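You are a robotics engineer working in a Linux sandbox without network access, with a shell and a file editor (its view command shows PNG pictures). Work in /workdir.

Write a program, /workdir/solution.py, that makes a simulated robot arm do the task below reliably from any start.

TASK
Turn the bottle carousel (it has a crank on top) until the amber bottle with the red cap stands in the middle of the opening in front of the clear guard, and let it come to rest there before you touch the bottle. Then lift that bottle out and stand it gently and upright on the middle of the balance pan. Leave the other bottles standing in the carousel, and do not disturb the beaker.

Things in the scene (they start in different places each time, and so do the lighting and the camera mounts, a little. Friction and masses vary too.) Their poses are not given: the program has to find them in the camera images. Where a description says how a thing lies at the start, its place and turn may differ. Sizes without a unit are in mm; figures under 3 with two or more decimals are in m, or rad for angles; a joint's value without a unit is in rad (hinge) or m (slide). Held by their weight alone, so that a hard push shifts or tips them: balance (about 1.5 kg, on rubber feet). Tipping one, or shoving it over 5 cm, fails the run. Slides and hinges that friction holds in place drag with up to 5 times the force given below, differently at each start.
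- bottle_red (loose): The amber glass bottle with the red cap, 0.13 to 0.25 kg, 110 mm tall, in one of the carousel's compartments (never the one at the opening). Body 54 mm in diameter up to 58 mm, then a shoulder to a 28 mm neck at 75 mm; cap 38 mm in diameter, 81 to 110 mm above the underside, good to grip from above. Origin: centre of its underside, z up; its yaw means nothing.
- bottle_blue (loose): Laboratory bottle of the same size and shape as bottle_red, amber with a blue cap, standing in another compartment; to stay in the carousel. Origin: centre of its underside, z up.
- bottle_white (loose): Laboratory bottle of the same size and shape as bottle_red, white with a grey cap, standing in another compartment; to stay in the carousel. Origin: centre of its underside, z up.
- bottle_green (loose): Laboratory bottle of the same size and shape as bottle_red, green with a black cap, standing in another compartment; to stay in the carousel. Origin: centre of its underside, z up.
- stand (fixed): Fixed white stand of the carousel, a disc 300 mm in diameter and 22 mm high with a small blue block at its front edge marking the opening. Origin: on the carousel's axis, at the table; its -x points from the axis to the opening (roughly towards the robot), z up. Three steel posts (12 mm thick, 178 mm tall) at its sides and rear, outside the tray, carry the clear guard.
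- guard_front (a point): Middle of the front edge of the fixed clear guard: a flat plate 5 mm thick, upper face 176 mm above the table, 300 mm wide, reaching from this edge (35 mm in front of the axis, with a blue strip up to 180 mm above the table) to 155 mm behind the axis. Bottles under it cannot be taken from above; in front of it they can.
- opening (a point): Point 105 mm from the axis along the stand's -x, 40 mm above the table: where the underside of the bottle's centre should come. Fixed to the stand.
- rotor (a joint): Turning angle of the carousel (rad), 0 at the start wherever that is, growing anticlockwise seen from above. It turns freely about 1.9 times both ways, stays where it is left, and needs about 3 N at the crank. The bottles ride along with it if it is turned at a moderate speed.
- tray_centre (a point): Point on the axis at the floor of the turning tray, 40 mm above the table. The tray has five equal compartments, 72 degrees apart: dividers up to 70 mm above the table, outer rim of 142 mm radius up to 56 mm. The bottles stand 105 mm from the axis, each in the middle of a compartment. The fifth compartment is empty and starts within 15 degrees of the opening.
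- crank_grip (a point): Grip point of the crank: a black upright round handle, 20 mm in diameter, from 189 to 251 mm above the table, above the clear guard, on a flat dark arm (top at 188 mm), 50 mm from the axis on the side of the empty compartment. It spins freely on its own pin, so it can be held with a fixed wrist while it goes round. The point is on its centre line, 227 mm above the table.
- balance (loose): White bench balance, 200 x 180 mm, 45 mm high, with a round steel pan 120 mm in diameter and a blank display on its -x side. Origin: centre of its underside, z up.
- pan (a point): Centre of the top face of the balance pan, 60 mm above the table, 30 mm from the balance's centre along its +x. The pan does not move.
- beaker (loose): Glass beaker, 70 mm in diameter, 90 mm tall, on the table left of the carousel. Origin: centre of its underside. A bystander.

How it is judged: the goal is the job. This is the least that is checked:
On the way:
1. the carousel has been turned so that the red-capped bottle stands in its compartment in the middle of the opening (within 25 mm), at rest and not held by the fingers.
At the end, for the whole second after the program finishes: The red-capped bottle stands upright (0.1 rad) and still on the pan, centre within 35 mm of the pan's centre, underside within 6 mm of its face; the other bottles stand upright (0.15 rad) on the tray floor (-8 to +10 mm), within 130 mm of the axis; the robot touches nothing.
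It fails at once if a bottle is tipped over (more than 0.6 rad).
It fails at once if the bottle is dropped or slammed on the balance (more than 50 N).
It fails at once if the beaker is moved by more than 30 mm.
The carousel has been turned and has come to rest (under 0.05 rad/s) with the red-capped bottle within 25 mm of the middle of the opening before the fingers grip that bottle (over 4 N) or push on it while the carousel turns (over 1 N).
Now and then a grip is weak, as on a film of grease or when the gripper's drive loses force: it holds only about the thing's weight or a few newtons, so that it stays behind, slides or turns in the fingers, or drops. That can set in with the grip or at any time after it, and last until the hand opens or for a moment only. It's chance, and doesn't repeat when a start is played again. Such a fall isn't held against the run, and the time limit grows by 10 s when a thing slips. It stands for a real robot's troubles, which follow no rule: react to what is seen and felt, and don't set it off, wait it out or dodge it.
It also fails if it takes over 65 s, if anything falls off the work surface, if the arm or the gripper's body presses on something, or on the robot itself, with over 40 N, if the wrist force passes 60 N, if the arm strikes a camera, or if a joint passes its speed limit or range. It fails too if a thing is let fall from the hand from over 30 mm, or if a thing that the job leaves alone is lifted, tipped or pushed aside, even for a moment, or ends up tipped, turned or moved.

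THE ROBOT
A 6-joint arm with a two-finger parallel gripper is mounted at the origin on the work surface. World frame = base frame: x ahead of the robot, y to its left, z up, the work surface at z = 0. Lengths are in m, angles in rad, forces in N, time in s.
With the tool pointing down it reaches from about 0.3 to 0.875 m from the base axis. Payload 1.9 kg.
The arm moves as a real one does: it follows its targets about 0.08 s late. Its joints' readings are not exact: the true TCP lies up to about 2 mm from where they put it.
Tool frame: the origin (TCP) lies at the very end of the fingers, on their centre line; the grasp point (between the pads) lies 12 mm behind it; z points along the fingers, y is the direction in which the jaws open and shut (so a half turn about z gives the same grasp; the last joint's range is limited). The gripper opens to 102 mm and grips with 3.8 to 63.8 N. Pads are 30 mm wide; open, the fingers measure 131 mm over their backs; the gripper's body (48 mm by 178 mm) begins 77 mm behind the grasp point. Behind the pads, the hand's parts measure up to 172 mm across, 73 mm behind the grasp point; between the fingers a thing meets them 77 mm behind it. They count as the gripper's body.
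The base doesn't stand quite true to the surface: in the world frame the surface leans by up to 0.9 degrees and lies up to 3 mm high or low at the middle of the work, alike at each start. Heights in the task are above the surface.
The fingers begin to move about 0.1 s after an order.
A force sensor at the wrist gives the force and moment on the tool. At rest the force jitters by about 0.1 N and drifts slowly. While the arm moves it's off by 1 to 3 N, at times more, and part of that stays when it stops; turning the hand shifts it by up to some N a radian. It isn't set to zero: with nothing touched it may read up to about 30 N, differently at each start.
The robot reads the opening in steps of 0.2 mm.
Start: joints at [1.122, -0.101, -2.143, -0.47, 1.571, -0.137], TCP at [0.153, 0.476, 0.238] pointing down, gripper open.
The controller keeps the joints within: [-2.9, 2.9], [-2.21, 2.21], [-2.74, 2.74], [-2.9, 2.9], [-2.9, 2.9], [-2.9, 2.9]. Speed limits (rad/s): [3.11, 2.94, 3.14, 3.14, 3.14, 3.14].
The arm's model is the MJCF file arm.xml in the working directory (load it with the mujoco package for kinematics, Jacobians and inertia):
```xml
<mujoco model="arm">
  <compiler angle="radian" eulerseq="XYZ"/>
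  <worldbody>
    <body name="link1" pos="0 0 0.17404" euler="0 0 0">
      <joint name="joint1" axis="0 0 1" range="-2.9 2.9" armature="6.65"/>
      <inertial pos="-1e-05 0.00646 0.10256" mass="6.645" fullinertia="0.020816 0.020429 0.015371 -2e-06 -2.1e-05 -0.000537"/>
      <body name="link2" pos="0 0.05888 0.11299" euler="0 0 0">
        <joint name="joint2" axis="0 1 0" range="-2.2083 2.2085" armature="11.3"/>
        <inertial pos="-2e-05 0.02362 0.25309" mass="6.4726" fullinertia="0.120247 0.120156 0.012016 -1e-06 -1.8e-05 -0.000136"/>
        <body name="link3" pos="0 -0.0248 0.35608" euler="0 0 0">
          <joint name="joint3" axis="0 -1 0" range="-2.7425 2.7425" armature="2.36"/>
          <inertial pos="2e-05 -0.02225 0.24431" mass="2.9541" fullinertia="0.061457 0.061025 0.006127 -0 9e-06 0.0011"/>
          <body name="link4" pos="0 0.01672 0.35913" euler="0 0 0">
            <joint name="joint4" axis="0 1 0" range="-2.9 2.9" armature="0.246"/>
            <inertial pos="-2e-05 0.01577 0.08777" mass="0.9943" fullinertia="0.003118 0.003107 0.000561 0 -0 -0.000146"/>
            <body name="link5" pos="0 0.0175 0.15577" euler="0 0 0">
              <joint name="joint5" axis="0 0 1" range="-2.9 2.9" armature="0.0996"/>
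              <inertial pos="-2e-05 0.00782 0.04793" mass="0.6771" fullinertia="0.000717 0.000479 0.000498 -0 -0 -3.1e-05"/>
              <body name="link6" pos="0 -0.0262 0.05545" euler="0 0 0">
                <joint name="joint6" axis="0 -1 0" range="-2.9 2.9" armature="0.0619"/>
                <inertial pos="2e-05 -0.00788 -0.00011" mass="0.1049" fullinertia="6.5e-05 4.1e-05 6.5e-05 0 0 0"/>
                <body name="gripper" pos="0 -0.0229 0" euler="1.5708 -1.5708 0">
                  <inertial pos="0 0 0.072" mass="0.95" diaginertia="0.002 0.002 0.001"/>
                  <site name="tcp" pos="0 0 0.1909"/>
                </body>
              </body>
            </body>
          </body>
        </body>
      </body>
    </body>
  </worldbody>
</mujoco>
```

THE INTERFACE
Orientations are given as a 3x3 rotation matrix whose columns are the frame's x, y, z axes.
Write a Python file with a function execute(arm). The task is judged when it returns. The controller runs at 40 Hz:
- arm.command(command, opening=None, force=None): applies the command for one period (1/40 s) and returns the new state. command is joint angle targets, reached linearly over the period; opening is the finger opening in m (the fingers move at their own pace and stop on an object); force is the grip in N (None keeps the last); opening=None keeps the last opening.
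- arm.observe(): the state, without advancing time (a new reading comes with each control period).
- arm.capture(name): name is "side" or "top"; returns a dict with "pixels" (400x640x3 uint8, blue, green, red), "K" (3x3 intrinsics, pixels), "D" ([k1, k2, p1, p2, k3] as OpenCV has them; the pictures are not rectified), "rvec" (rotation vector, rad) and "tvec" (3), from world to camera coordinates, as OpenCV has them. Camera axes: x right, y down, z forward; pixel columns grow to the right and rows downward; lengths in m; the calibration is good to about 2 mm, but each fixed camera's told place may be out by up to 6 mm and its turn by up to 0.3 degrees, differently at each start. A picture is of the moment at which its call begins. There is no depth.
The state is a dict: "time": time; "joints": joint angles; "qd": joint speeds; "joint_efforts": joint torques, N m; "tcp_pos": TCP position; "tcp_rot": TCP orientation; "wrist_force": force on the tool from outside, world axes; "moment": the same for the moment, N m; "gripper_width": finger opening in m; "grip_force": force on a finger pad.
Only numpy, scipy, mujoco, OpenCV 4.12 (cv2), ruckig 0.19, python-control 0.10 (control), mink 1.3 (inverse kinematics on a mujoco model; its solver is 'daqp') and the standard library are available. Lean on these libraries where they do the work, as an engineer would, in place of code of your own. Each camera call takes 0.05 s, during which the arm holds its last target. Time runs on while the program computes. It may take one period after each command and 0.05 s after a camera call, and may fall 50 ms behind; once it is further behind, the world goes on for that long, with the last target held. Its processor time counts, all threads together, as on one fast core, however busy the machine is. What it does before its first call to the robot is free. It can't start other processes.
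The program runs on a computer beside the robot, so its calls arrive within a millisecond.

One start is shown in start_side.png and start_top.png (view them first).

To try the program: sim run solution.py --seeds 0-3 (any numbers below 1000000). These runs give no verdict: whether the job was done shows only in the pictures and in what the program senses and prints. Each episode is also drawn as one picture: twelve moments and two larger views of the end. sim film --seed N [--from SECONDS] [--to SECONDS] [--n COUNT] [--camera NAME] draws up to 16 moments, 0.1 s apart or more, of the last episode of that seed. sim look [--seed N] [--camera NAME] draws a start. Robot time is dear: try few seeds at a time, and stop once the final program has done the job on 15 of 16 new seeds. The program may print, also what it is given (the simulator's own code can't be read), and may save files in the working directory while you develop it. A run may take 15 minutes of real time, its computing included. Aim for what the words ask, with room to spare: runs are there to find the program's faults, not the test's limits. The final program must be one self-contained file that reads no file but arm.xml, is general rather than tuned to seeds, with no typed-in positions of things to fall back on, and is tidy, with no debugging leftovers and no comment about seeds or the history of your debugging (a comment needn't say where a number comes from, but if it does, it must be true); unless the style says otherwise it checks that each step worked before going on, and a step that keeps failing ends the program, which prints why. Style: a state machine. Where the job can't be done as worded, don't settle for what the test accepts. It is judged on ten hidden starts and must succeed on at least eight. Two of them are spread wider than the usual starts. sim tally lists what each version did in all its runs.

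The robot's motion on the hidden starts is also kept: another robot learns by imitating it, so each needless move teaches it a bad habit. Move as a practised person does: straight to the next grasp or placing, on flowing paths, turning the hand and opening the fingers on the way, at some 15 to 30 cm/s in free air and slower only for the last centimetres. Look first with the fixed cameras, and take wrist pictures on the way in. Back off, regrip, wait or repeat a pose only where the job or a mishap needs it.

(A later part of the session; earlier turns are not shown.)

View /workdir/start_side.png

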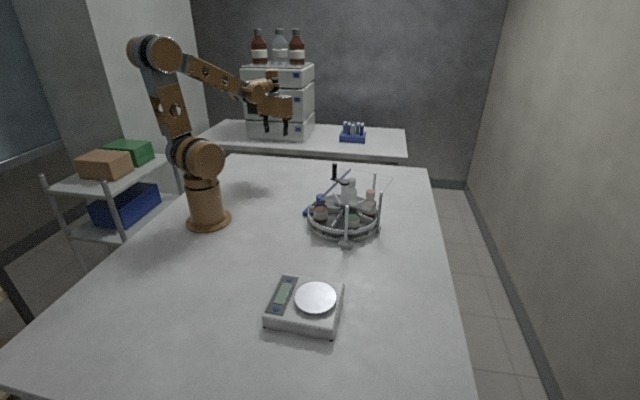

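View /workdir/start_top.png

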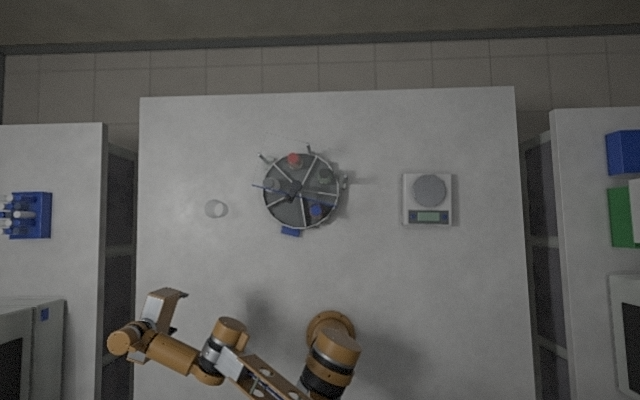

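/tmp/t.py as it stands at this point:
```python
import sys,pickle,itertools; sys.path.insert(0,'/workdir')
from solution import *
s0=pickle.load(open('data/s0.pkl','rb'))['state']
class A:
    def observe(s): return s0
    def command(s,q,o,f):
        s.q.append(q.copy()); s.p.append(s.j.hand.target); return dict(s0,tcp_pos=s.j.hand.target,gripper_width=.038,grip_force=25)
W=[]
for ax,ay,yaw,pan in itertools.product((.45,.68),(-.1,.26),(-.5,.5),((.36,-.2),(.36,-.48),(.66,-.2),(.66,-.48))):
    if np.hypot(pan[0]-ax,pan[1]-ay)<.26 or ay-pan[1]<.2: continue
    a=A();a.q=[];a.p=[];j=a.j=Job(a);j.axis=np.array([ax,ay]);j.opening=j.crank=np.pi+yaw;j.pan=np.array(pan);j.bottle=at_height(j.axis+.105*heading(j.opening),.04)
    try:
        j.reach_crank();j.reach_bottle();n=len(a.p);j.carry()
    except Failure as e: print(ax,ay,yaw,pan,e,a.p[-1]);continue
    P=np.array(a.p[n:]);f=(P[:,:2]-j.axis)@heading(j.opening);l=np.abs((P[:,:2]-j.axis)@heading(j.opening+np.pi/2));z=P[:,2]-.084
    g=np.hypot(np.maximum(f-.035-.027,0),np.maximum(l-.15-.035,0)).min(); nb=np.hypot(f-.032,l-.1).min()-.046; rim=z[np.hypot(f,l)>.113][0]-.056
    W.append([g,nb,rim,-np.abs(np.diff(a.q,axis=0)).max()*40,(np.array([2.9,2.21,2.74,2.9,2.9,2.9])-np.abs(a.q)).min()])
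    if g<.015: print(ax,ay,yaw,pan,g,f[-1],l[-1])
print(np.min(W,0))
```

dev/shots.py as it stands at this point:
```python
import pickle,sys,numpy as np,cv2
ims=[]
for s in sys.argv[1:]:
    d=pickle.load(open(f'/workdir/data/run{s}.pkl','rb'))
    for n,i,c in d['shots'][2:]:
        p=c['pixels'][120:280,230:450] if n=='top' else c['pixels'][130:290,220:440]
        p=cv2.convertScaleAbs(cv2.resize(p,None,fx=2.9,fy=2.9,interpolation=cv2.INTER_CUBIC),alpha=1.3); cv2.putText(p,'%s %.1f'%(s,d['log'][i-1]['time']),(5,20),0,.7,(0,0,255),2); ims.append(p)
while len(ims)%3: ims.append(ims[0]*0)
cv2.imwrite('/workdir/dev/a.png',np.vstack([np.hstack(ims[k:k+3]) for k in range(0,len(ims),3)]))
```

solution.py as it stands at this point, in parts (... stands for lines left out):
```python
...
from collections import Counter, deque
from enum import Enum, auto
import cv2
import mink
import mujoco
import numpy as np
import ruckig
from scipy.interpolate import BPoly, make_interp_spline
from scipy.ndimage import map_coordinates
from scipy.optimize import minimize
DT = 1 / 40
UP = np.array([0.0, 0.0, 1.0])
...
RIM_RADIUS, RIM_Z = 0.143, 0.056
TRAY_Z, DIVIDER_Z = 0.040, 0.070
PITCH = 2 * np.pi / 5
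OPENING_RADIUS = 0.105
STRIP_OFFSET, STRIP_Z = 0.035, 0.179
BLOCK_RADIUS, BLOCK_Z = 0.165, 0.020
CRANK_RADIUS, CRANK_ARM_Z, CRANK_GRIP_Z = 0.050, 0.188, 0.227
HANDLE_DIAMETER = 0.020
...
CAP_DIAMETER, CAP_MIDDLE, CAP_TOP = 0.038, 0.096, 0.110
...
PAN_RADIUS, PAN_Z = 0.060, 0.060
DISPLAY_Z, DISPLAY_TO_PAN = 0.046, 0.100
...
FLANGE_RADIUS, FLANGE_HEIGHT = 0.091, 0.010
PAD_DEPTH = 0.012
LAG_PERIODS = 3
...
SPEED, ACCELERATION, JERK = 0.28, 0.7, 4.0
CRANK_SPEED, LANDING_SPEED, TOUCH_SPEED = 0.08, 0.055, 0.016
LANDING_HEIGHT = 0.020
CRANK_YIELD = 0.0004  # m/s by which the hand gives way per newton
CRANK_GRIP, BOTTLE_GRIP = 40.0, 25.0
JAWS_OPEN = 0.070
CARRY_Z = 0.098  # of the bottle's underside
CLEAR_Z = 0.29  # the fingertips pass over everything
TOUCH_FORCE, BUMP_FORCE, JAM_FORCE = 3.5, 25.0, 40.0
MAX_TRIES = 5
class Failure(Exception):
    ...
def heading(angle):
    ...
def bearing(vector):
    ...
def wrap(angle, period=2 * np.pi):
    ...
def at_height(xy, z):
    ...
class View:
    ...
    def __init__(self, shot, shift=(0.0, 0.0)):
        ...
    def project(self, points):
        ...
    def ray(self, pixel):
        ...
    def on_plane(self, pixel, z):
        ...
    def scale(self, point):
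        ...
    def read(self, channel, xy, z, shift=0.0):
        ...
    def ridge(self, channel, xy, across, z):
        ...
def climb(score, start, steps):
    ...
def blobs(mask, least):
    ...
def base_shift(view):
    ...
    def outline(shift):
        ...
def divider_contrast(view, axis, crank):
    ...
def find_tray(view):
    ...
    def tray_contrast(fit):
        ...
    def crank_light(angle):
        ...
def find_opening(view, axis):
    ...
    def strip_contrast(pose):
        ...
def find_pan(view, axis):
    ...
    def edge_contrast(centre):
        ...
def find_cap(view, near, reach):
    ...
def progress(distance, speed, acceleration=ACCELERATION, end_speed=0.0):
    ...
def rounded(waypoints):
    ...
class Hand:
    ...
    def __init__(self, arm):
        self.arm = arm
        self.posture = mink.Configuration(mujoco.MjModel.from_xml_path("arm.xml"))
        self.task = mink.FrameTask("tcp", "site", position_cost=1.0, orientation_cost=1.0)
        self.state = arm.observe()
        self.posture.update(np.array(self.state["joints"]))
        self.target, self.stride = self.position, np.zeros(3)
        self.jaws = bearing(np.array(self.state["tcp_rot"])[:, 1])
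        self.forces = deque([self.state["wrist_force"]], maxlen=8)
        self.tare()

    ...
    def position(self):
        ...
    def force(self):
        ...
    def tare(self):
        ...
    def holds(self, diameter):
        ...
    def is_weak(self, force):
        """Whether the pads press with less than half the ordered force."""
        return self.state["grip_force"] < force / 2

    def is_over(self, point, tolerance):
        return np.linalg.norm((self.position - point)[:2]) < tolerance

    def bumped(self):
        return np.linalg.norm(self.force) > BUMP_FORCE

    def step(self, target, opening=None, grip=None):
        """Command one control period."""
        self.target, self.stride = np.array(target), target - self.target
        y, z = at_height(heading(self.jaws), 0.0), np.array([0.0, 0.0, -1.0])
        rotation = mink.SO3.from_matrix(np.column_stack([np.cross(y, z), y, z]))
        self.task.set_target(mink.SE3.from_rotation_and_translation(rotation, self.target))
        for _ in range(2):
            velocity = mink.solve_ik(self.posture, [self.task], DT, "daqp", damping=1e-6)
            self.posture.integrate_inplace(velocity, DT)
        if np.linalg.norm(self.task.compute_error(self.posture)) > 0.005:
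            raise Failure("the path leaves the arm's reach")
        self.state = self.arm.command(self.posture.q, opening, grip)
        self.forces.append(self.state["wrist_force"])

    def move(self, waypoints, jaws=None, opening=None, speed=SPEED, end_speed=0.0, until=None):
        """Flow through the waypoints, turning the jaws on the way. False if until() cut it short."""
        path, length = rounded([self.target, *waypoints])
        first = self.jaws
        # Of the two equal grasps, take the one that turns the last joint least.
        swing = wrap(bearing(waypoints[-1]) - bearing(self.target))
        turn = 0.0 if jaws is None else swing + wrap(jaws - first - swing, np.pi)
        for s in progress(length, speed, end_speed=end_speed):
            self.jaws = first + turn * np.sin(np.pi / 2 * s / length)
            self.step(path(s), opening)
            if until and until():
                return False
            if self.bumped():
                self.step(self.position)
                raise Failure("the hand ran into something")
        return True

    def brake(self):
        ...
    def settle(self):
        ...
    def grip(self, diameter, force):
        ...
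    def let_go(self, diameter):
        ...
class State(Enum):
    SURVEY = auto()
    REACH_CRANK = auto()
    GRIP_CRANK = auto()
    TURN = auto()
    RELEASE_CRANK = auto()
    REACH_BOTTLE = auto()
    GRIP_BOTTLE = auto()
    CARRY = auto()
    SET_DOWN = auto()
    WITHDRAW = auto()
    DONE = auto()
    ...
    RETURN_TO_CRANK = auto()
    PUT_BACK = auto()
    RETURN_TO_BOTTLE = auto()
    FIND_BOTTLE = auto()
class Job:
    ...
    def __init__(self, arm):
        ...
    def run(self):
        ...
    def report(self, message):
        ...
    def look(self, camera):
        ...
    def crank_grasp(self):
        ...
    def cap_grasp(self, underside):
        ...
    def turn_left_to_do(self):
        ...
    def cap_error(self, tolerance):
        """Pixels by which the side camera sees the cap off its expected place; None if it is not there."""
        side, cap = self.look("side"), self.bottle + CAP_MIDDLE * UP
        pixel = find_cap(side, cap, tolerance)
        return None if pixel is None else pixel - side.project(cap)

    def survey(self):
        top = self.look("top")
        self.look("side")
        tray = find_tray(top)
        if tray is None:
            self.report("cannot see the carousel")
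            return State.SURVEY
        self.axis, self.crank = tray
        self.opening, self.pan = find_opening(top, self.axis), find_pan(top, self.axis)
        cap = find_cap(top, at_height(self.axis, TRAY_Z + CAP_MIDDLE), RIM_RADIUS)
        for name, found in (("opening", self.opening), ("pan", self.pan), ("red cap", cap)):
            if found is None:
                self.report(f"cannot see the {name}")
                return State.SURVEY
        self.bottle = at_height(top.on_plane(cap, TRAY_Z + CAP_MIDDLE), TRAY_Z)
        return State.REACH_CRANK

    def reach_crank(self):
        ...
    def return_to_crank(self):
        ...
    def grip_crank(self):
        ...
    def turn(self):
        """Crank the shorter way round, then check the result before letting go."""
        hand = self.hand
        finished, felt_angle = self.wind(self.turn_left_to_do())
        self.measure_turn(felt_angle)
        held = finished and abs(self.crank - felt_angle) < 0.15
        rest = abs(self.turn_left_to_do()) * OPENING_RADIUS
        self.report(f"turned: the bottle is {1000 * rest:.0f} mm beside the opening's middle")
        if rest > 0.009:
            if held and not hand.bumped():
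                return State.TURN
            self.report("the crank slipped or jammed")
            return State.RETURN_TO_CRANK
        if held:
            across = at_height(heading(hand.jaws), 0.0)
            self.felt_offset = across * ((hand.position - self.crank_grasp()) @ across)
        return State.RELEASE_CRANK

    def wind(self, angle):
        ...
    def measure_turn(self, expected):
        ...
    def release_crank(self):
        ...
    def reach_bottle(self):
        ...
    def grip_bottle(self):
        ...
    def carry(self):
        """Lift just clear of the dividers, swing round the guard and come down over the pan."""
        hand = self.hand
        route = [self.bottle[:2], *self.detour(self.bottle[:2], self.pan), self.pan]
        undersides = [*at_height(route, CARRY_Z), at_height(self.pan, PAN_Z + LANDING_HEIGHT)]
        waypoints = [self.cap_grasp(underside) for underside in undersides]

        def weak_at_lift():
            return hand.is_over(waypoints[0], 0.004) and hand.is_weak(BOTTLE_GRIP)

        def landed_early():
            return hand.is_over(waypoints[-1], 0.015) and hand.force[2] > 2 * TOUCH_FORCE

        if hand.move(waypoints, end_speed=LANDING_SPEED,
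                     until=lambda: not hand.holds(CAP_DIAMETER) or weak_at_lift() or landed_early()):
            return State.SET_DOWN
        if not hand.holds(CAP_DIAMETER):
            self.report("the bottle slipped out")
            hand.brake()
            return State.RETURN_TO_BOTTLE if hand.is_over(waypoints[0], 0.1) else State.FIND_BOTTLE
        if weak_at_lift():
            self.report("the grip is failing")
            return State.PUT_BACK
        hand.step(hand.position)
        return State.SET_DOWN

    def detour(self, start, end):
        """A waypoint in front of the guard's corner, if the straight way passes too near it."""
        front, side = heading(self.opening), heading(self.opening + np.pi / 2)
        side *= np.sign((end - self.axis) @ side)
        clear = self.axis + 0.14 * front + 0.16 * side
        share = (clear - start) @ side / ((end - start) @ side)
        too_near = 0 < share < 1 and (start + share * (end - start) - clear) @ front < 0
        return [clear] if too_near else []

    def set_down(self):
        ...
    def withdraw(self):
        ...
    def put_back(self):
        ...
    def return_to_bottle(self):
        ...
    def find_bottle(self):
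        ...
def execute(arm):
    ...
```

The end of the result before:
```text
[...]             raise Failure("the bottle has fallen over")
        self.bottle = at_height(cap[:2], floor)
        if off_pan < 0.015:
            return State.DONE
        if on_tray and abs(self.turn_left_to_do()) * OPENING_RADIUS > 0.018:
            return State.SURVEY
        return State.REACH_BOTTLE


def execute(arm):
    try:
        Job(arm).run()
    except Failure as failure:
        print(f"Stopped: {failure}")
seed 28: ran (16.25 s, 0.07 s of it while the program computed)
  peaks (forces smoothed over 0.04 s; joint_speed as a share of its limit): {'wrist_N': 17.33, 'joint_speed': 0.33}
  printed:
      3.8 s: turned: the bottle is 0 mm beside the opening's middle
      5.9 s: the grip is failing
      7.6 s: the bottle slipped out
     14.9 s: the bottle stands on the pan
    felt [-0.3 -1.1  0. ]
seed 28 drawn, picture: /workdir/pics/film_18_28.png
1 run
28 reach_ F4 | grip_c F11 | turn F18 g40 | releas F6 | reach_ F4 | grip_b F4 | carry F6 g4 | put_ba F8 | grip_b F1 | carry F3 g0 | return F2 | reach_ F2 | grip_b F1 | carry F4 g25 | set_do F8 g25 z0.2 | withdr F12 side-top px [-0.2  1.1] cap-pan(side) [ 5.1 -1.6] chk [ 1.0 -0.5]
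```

```bash
cd /workdir; python - <<'E'
s=open('solution.py').read()
def sub(a,b):
    global s
    assert a in s,a
    s=s.replace(a,b)
def rep(a,b,new):
    global s
    i=s.index(a); j=s.index(b,i); s=s[:i]+new+s[j:]
rep("        hand = self.hand\n        finished, felt","            across = at_height(heading(hand.jaws)",'''        hand, angle = self.hand, self.turn_left_to_do()
        finished, felt_angle = self.wind(angle)
        left_behind = 0.0 if finished else 0.2 * np.sign(angle)
        self.measure_turn(felt_angle - left_behind)
        rest = abs(self.turn_left_to_do()) * OPENING_RADIUS
        self.report(f"turned: the bottle is {1000 * rest:.0f} mm beside the opening's middle")
        if rest > 0.010:
            self.report("the crank slipped or jammed")
            return State.RETURN_TO_CRANK
        if finished and abs(wrap(self.crank - felt_angle)) < 0.15:
''')
sub("0.14 * front + 0.16 * side","0.135 * front + min(0.20, 0.9 * (end - self.axis) @ side) * side")
sub("""        if self.hand.bumped""","""        if self.hand.bumped""") if False else None
sub("""    def bumped(self):
        return np.linalg.norm(self.force) > BUMP_FORCE

""","")
sub("if self.bumped():","if np.linalg.norm(self.force) > BUMP_FORCE:")
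sub('''        self.look("side")
''','''        self.look("side")  # aligns it on the base before the arm moves
''')
open('solution.py','w').write(s)
E
sed -i 's/    if g<.015:.*/    m=(np.array([2.9,2.21,2.74,2.9,2.9,2.9])-np.abs(a.q)).min(0)\n    if g<.015 or m.min()<.15: print(ax,ay,yaw,pan,g,m.round(2),np.linalg.norm(np.array(a.p)[:,:2],axis=1).min())/' /tmp/t.py; python /tmp/t.py
```

```text
0.45 -0.1 -0.5 (0.36, -0.48) 0.04299999999999993 [1.78 1.35 0.06 2.07 1.33 2.36] 0.3038241118804351
0.45 -0.1 -0.5 (0.66, -0.48) 0.019708468044705333 [1.78 1.35 0.06 2.07 1.33 2.51] 0.3038241118804351
0.45 -0.1 0.5 (0.36, -0.48) 0.042999999999999955 [1.78 1.21 0.13 2.03 1.33 1.36] 0.2782070308399309
0.45 -0.1 0.5 (0.66, -0.48) 0.042999999999999955 [1.78 1.21 0.13 2.03 1.33 1.62] 0.2782070308399309
0.45 0.26 -0.5 (0.36, -0.2) 0.04299999999999994 [1.78 1.19 0.01 2.02 1.33 1.83] 0.2722927704336693
0.45 0.26 -0.5 (0.36, -0.48) 0.04299999999999993 [ 1.78  1.1  -0.    2.02  1.33  1.83] 0.26010349439274727
0.45 0.26 -0.5 (0.66, -0.2) 0.028294102246383897 [1.78 1.37 0.04 2.02 1.33 1.83] 0.2984793836310985
0.45 0.26 -0.5 (0.66, -0.48) 0.04299999999999993 [1.78 1.3  0.02 2.02 1.33 1.83] 0.2870203306300682
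[ 0.01970847  0.04103153  0.02698146 -1.66842393 -0.0025    ]
```

```bash
cd /workdir; python - <<'E'
s=open('solution.py').read()
s=s.replace("        self.state = arm.observe()\n","        self.limits = [mink.ConfigurationLimit(self.posture.model, min_distance_from_limits=0.015)]\n        self.state = arm.observe()\n")
s=s.replace('"daqp", damping=1e-6)','"daqp", damping=1e-6, limits=self.limits)')
open('solution.py','w').write(s)
E
cat > dev/ends.py <<'E'
import cv2,glob,sys,numpy as np,os
ims=[]
for s in sys.argv[1:]:
    i=cv2.imread(max(glob.glob(f'/workdir/pics/film_*_{s}.png'),key=os.path.getmtime))
    i=cv2.resize(np.hstack([i[790:1030,130:470],i[830:1070,800:1060]]),None,fx=1.6,fy=1.6,interpolation=cv2.INTER_CUBIC); cv2.putText(i,s,(5,25),0,.8,(0,0,255),2); ims.append(i)
cv2.imwrite('/workdir/dev/a.png',np.vstack([np.hstack(ims[k:k+2]) for k in range(0,len(ims),2)]))
E
sim run solution.py --seeds 1000-1003 | grep -v drawn; sim run solution.py --seeds 1004-1007 | grep -v drawn; python dev/ends.py $(seq 1000 1007)
```

View /workdir/dev/a.png

```text
seed 1000: ran (12.87 s, 0.07 s of it while the program computed)
  peaks (forces smoothed over 0.04 s; joint_speed as a share of its limit): {'wrist_N': 11.34, 'joint_speed': 0.29}
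  printed:
      5.7 s: turned: the bottle is 1 mm beside the opening's middle
     11.5 s: the bottle stands on the pan
seed 1001: ran (14.52 s, 0.07 s of it while the program computed)
  peaks (forces smoothed over 0.04 s; joint_speed as a share of its limit): {'wrist_N': 14.28, 'joint_speed': 0.31}
  printed:
      4.6 s: turned: the bottle is 4 mm beside the opening's middle
      7.0 s: the bottle slipped out
     13.2 s: the bottle stands on the pan
seed 1002: ran (13.01 s, 0.06 s of it while the program computed)
  peaks (forces smoothed over 0.04 s; joint_speed as a share of its limit): {'wrist_N': 18.8, 'joint_speed': 0.27}
  printed:
      5.5 s: turned: the bottle is 3 mm beside the opening's middle
     11.7 s: the bottle stands on the pan
seed 1003: ran (12.67 s, 0.12 s of it while the program computed)
  peaks (forces smoothed over 0.04 s; joint_speed as a share of its limit): {'wrist_N': 18.89, 'joint_speed': 0.31}
  printed:
      5.5 s: turned: the bottle is 4 mm beside the opening's middle
     11.3 s: the bottle stands on the pan
4 run
seed 1004: ran (11.51 s, 0.06 s of it while the program computed)
  peaks (forces smoothed over 0.04 s; joint_speed as a share of its limit): {'wrist_N': 18.31, 'joint_speed': 0.31}
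  printed:
      4.4 s: turned: the bottle is 1 mm beside the opening's middle
     10.2 s: the bottle stands on the pan
seed 1005: ran (13.11 s, 0.08 s of it while the program computed)
  peaks (forces smoothed over 0.04 s; joint_speed as a share of its limit): {'wrist_N': 11.69, 'joint_speed': 0.28}
  printed:
      5.4 s: turned: the bottle is 2 mm beside the opening's middle
     11.8 s: the bottle stands on the pan
seed 1006: ran (12.82 s, 0.05 s of it while the program computed)
  peaks (forces smoothed over 0.04 s; joint_speed as a share of its limit): {'wrist_N': 16.68, 'joint_speed': 0.3}
  printed:
      5.3 s: turned: the bottle is 3 mm beside the opening's middle
     11.5 s: the bottle stands on the pan
seed 1007: ran (13.23 s, 0.11 s of it while the program computed)
  peaks (forces smoothed over 0.04 s; joint_speed as a share of its limit): {'wrist_N': 13.72, 'joint_speed': 0.29}
  printed:
      5.5 s: turned: the bottle is 1 mm beside the opening's middle
     11.9 s: the bottle stands on the pan
4 run
```

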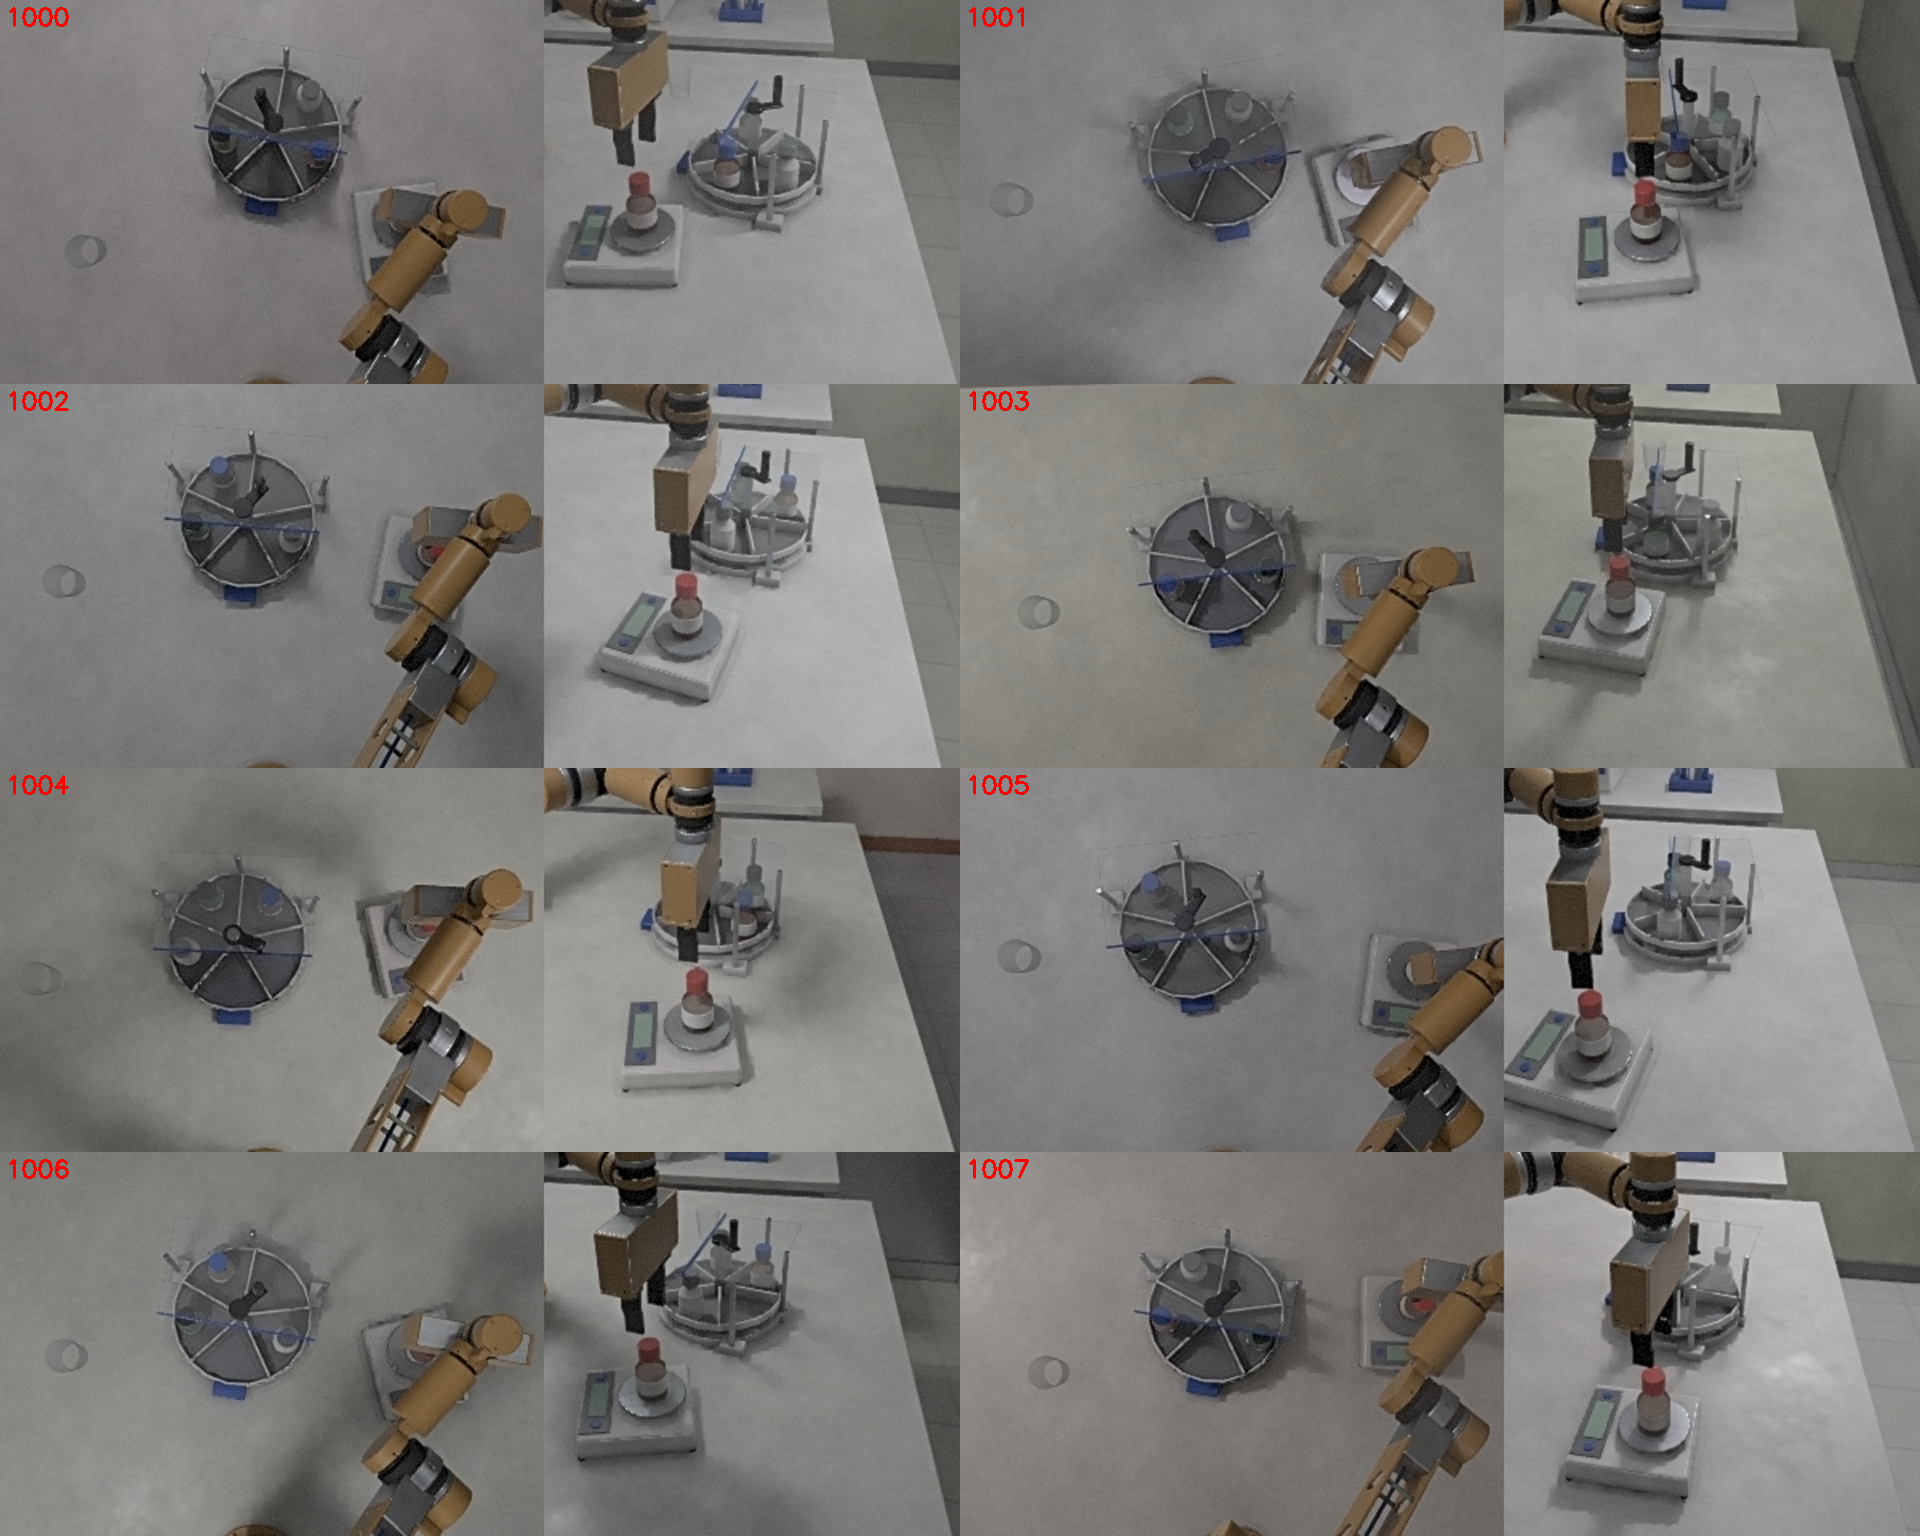

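```bash
cd /workdir; sim tally | tail -8; f=$(sim film --seed 1001 --from 6.4 --to 9.7 --n 12 --camera side | grep -o '/workdir.*png'); cp $f dev/b.png; sim run solution.py --seeds 1008-1011 | grep -v drawn; sim run solution.py --seeds 1012-1015 | grep -v drawn; python dev/ends.py $(seq 1008 1015)
```

View /workdir/dev/b.png

View /workdir/dev/a.png

```text
version 3, dev/run.py: 6 runs, on seeds 1-6; peak wrist force 21 N, highest fall 0 mm, largest shift of a thing to be left alone 0 mm
version 4, dev/run.py: 1 runs, on seeds 1; peak wrist force 21 N, highest fall 0 mm, largest shift of a thing to be left alone 0 mm
version 5, dev/run.py: 1 runs, on seeds 4; peak wrist force 10 N, highest fall 0 mm, largest shift of a thing to be left alone 0 mm
version 6, dev/run.py: 1 runs, on seeds 1; peak wrist force 25 N, highest fall 0 mm, largest shift of a thing to be left alone 0 mm
version 7, dev/run.py: 1 runs, on seeds 4; peak wrist force 16 N, highest fall 72 mm, largest shift of a thing to be left alone 0 mm
version 8, dev/run.py: 1 runs, on seeds 16; peak wrist force 10 N, highest fall 0 mm, largest shift of a thing to be left alone 0 mm
version 9, dev/run.py: 1 runs, on seeds 28; peak wrist force 17 N, highest fall 0 mm, largest shift of a thing to be left alone 0 mm
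version 10, solution.py as it stands: 8 runs, on seeds 1000-1007; peak wrist force 19 N, highest fall 0 mm, largest shift of a thing to be left alone 0 mm
seed 1008: ran (12.68 s, 0.06 s of it while the program computed)
  peaks (forces smoothed over 0.04 s; joint_speed as a share of its limit): {'wrist_N': 14.02, 'joint_speed': 0.32}
  printed:
      5.3 s: turned: the bottle is 3 mm beside the opening's middle
     11.3 s: the bottle stands on the pan
seed 1009: ran (11.77 s, 0.05 s of it while the program computed)
  peaks (forces smoothed over 0.04 s; joint_speed as a share of its limit): {'wrist_N': 14.09, 'joint_speed': 0.28}
  printed:
      4.8 s: turned: the bottle is 1 mm beside the opening's middle
     10.4 s: the bottle stands on the pan
seed 1010: ran (12.47 s)
  peaks (forces smoothed over 0.04 s; joint_speed as a share of its limit): {'wrist_N': 12.38, 'joint_speed': 0.29}
  printed:
      4.8 s: turned: the bottle is 4 mm beside the opening's middle
     11.1 s: the bottle stands on the pan
seed 1011: ran (13.09 s, 0.09 s of it while the program computed)
  peaks (forces smoothed over 0.04 s; joint_speed as a share of its limit): {'wrist_N': 9.62, 'joint_speed': 0.27}
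  printed:
      5.2 s: turned: the bottle is 2 mm beside the opening's middle
     11.7 s: the bottle stands on the pan
4 run
seed 1012: ran (12.87 s)
  peaks (forces smoothed over 0.04 s; joint_speed as a share of its limit): {'wrist_N': 18.38, 'joint_speed': 0.29}
  printed:
      5.0 s: turned: the bottle is 5 mm beside the opening's middle
     11.5 s: the bottle stands on the pan
seed 1013: ran (12.82 s, 0.05 s of it while the program computed)
  peaks (forces smoothed over 0.04 s; joint_speed as a share of its limit): {'wrist_N': 9.7, 'joint_speed': 0.27}
  printed:
      5.3 s: turned: the bottle is 1 mm beside the opening's middle
     11.5 s: the bottle stands on the pan
seed 1014: ran (12.77 s, 0.05 s of it while the program computed)
  peaks (forces smoothed over 0.04 s; joint_speed as a share of its limit): {'wrist_N': 9.7, 'joint_speed': 0.29}
  printed:
      5.0 s: turned: the bottle is 0 mm beside the opening's middle
     11.4 s: the bottle stands on the pan
seed 1015: ran (12.71 s, 0.06 s of it while the program computed)
  peaks (forces smoothed over 0.04 s; joint_speed as a share of its limit): {'wrist_N': 8.89, 'joint_speed': 0.31}
  printed:
      5.0 s: turned: the bottle is 2 mm beside the opening's middle
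     11.4 s: the bottle stands on the pan
4 run
```

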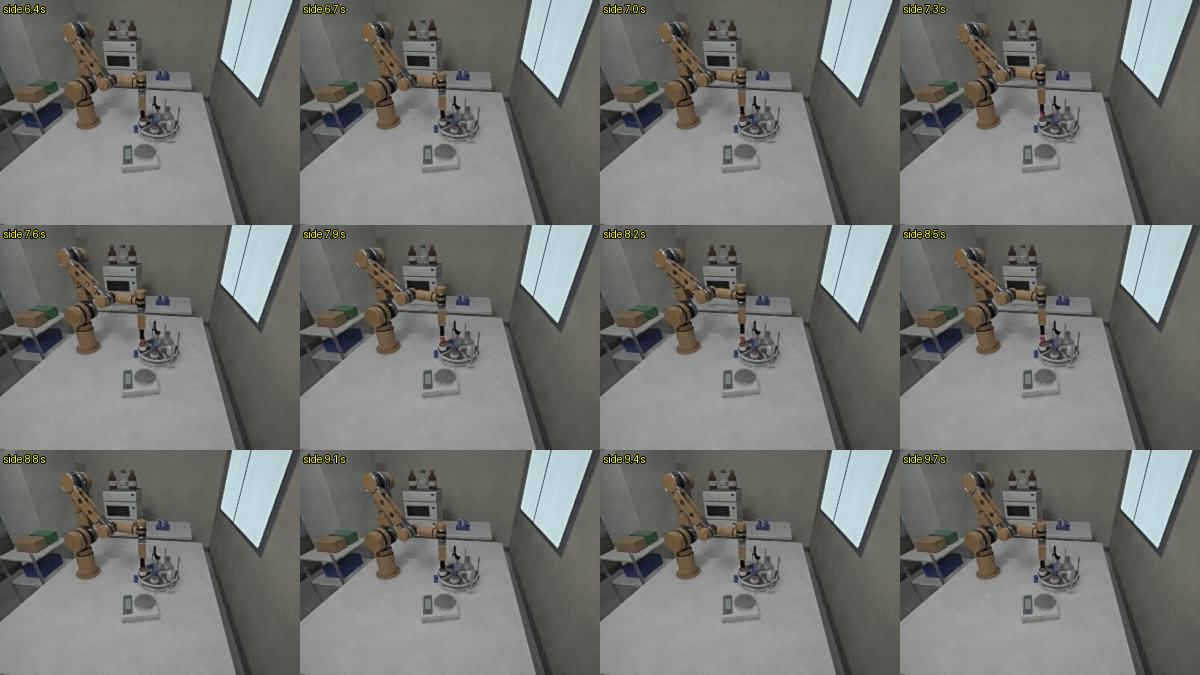

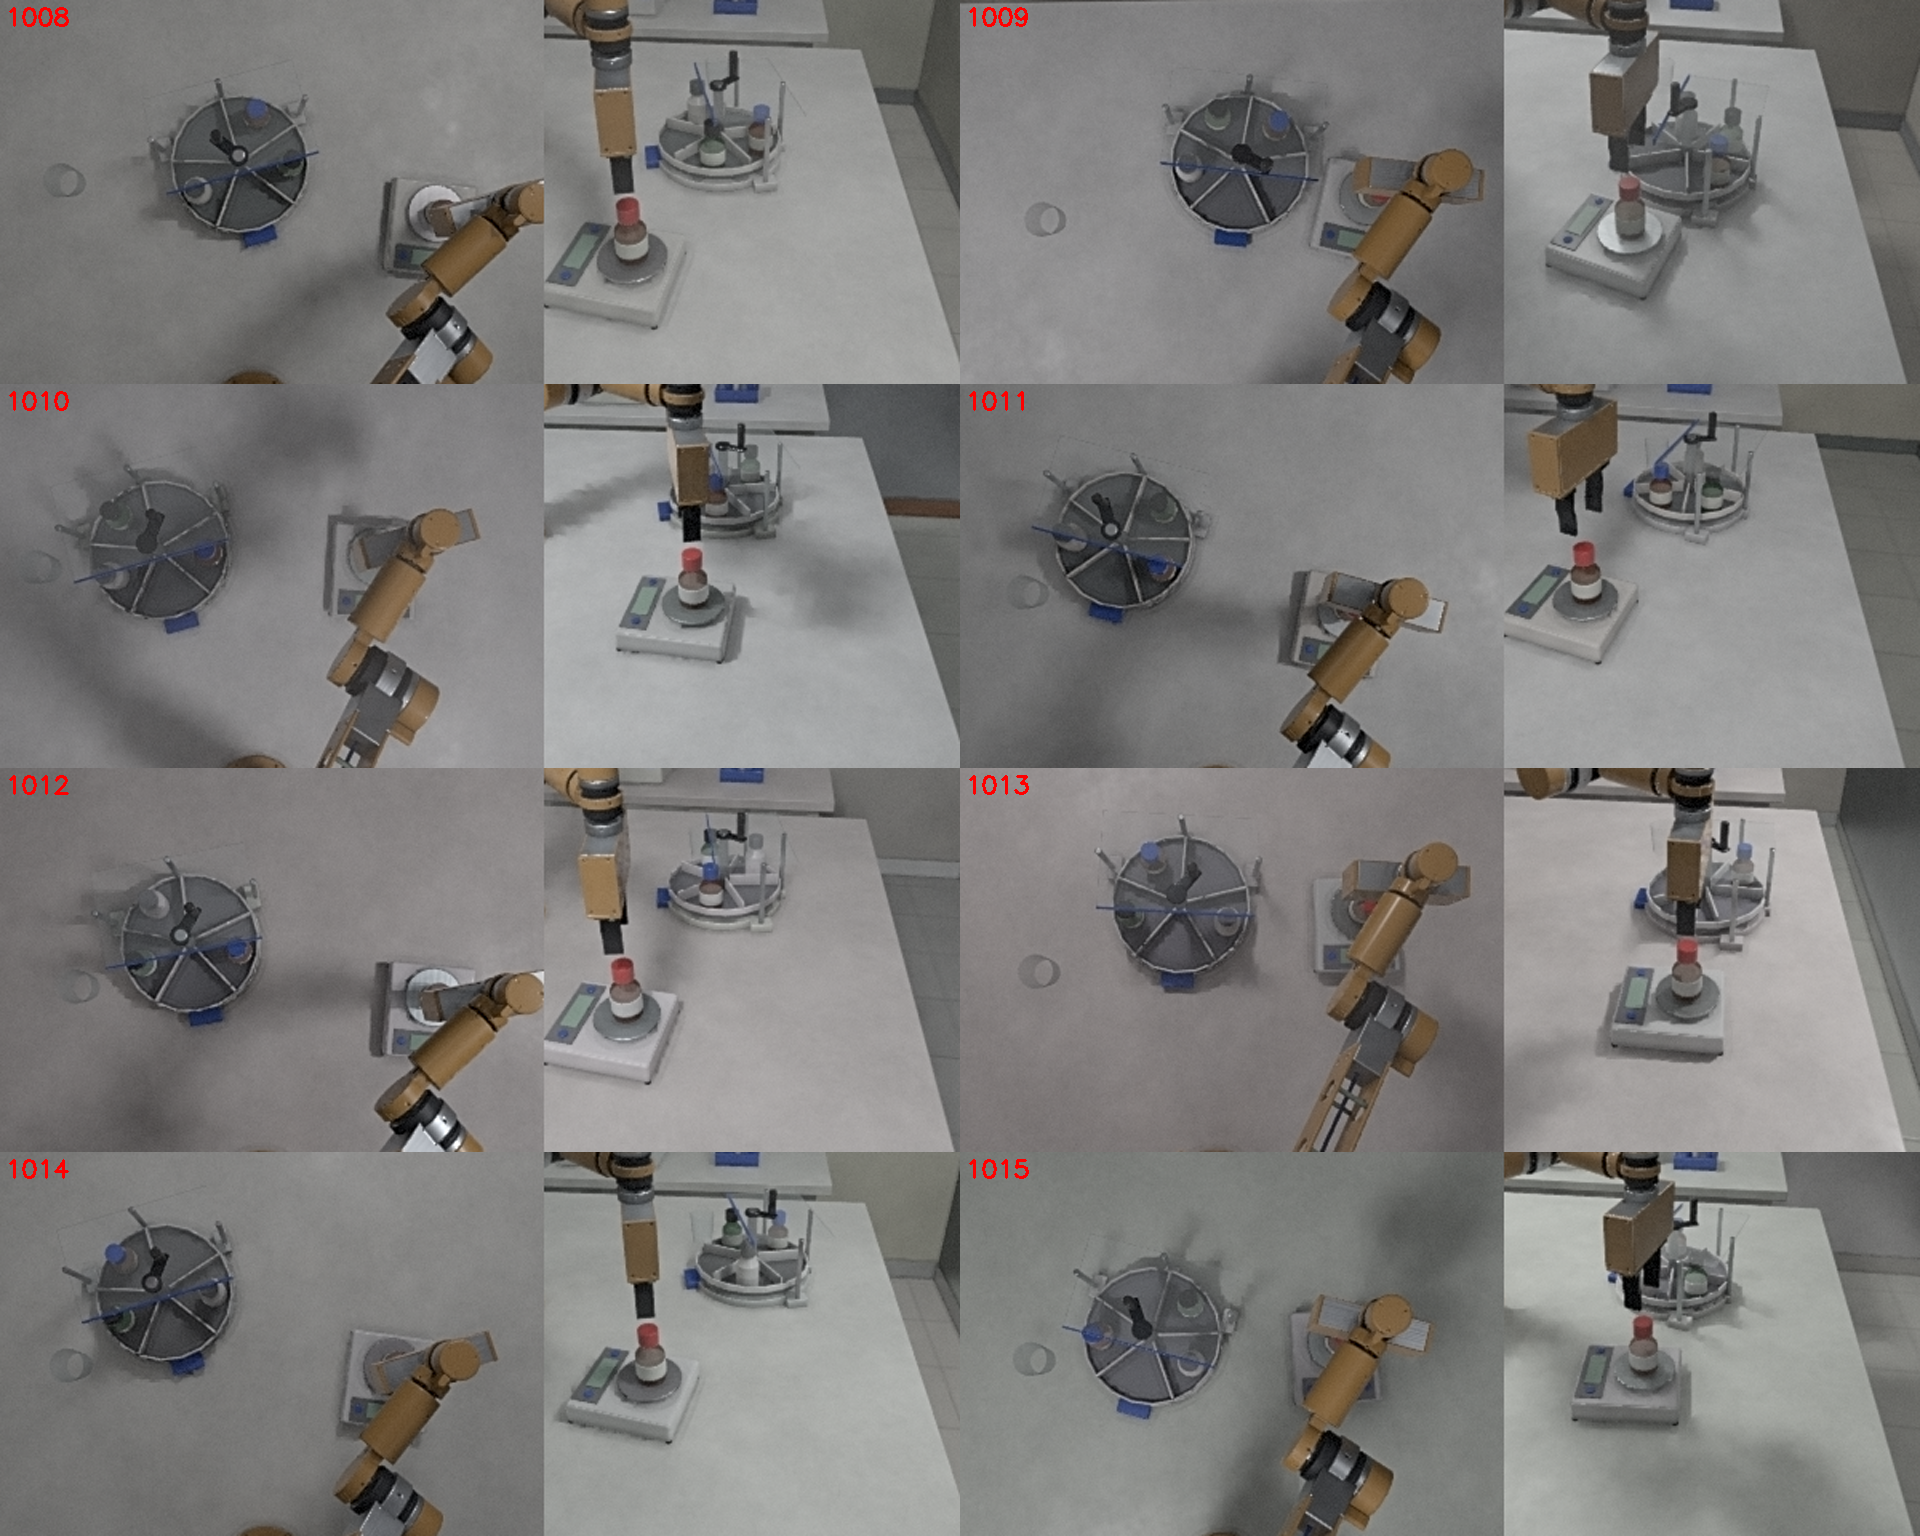

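```bash
cd /workdir; sim tally; grep -niE "seed|debug|pickle|open\(|todo" solution.py; wc -l solution.py
```

```text
version 1, dev/grab.py: 4 runs, on seeds 0-3; peak wrist force 0 N, highest fall 0 mm, largest shift of a thing to be left alone 0 mm
version 2, dev/run.py: 2 runs, on seeds 0-1; peak wrist force 20 N, highest fall 0 mm, largest shift of a thing to be left alone 0 mm
version 3, dev/run.py: 6 runs, on seeds 1-6; peak wrist force 21 N, highest fall 0 mm, largest shift of a thing to be left alone 0 mm
version 4, dev/run.py: 1 runs, on seeds 1; peak wrist force 21 N, highest fall 0 mm, largest shift of a thing to be left alone 0 mm
version 5, dev/run.py: 1 runs, on seeds 4; peak wrist force 10 N, highest fall 0 mm, largest shift of a thing to be left alone 0 mm
version 6, dev/run.py: 1 runs, on seeds 1; peak wrist force 25 N, highest fall 0 mm, largest shift of a thing to be left alone 0 mm
version 7, dev/run.py: 1 runs, on seeds 4; peak wrist force 16 N, highest fall 72 mm, largest shift of a thing to be left alone 0 mm
version 8, dev/run.py: 1 runs, on seeds 16; peak wrist force 10 N, highest fall 0 mm, largest shift of a thing to be left alone 0 mm
version 9, dev/run.py: 1 runs, on seeds 28; peak wrist force 17 N, highest fall 0 mm, largest shift of a thing to be left alone 0 mm
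version 10, solution.py as it stands: 16 runs, on seeds 1000-1015; peak wrist force 19 N, highest fall 0 mm, largest shift of a thing to be left alone 0 mm
679 solution.py
```

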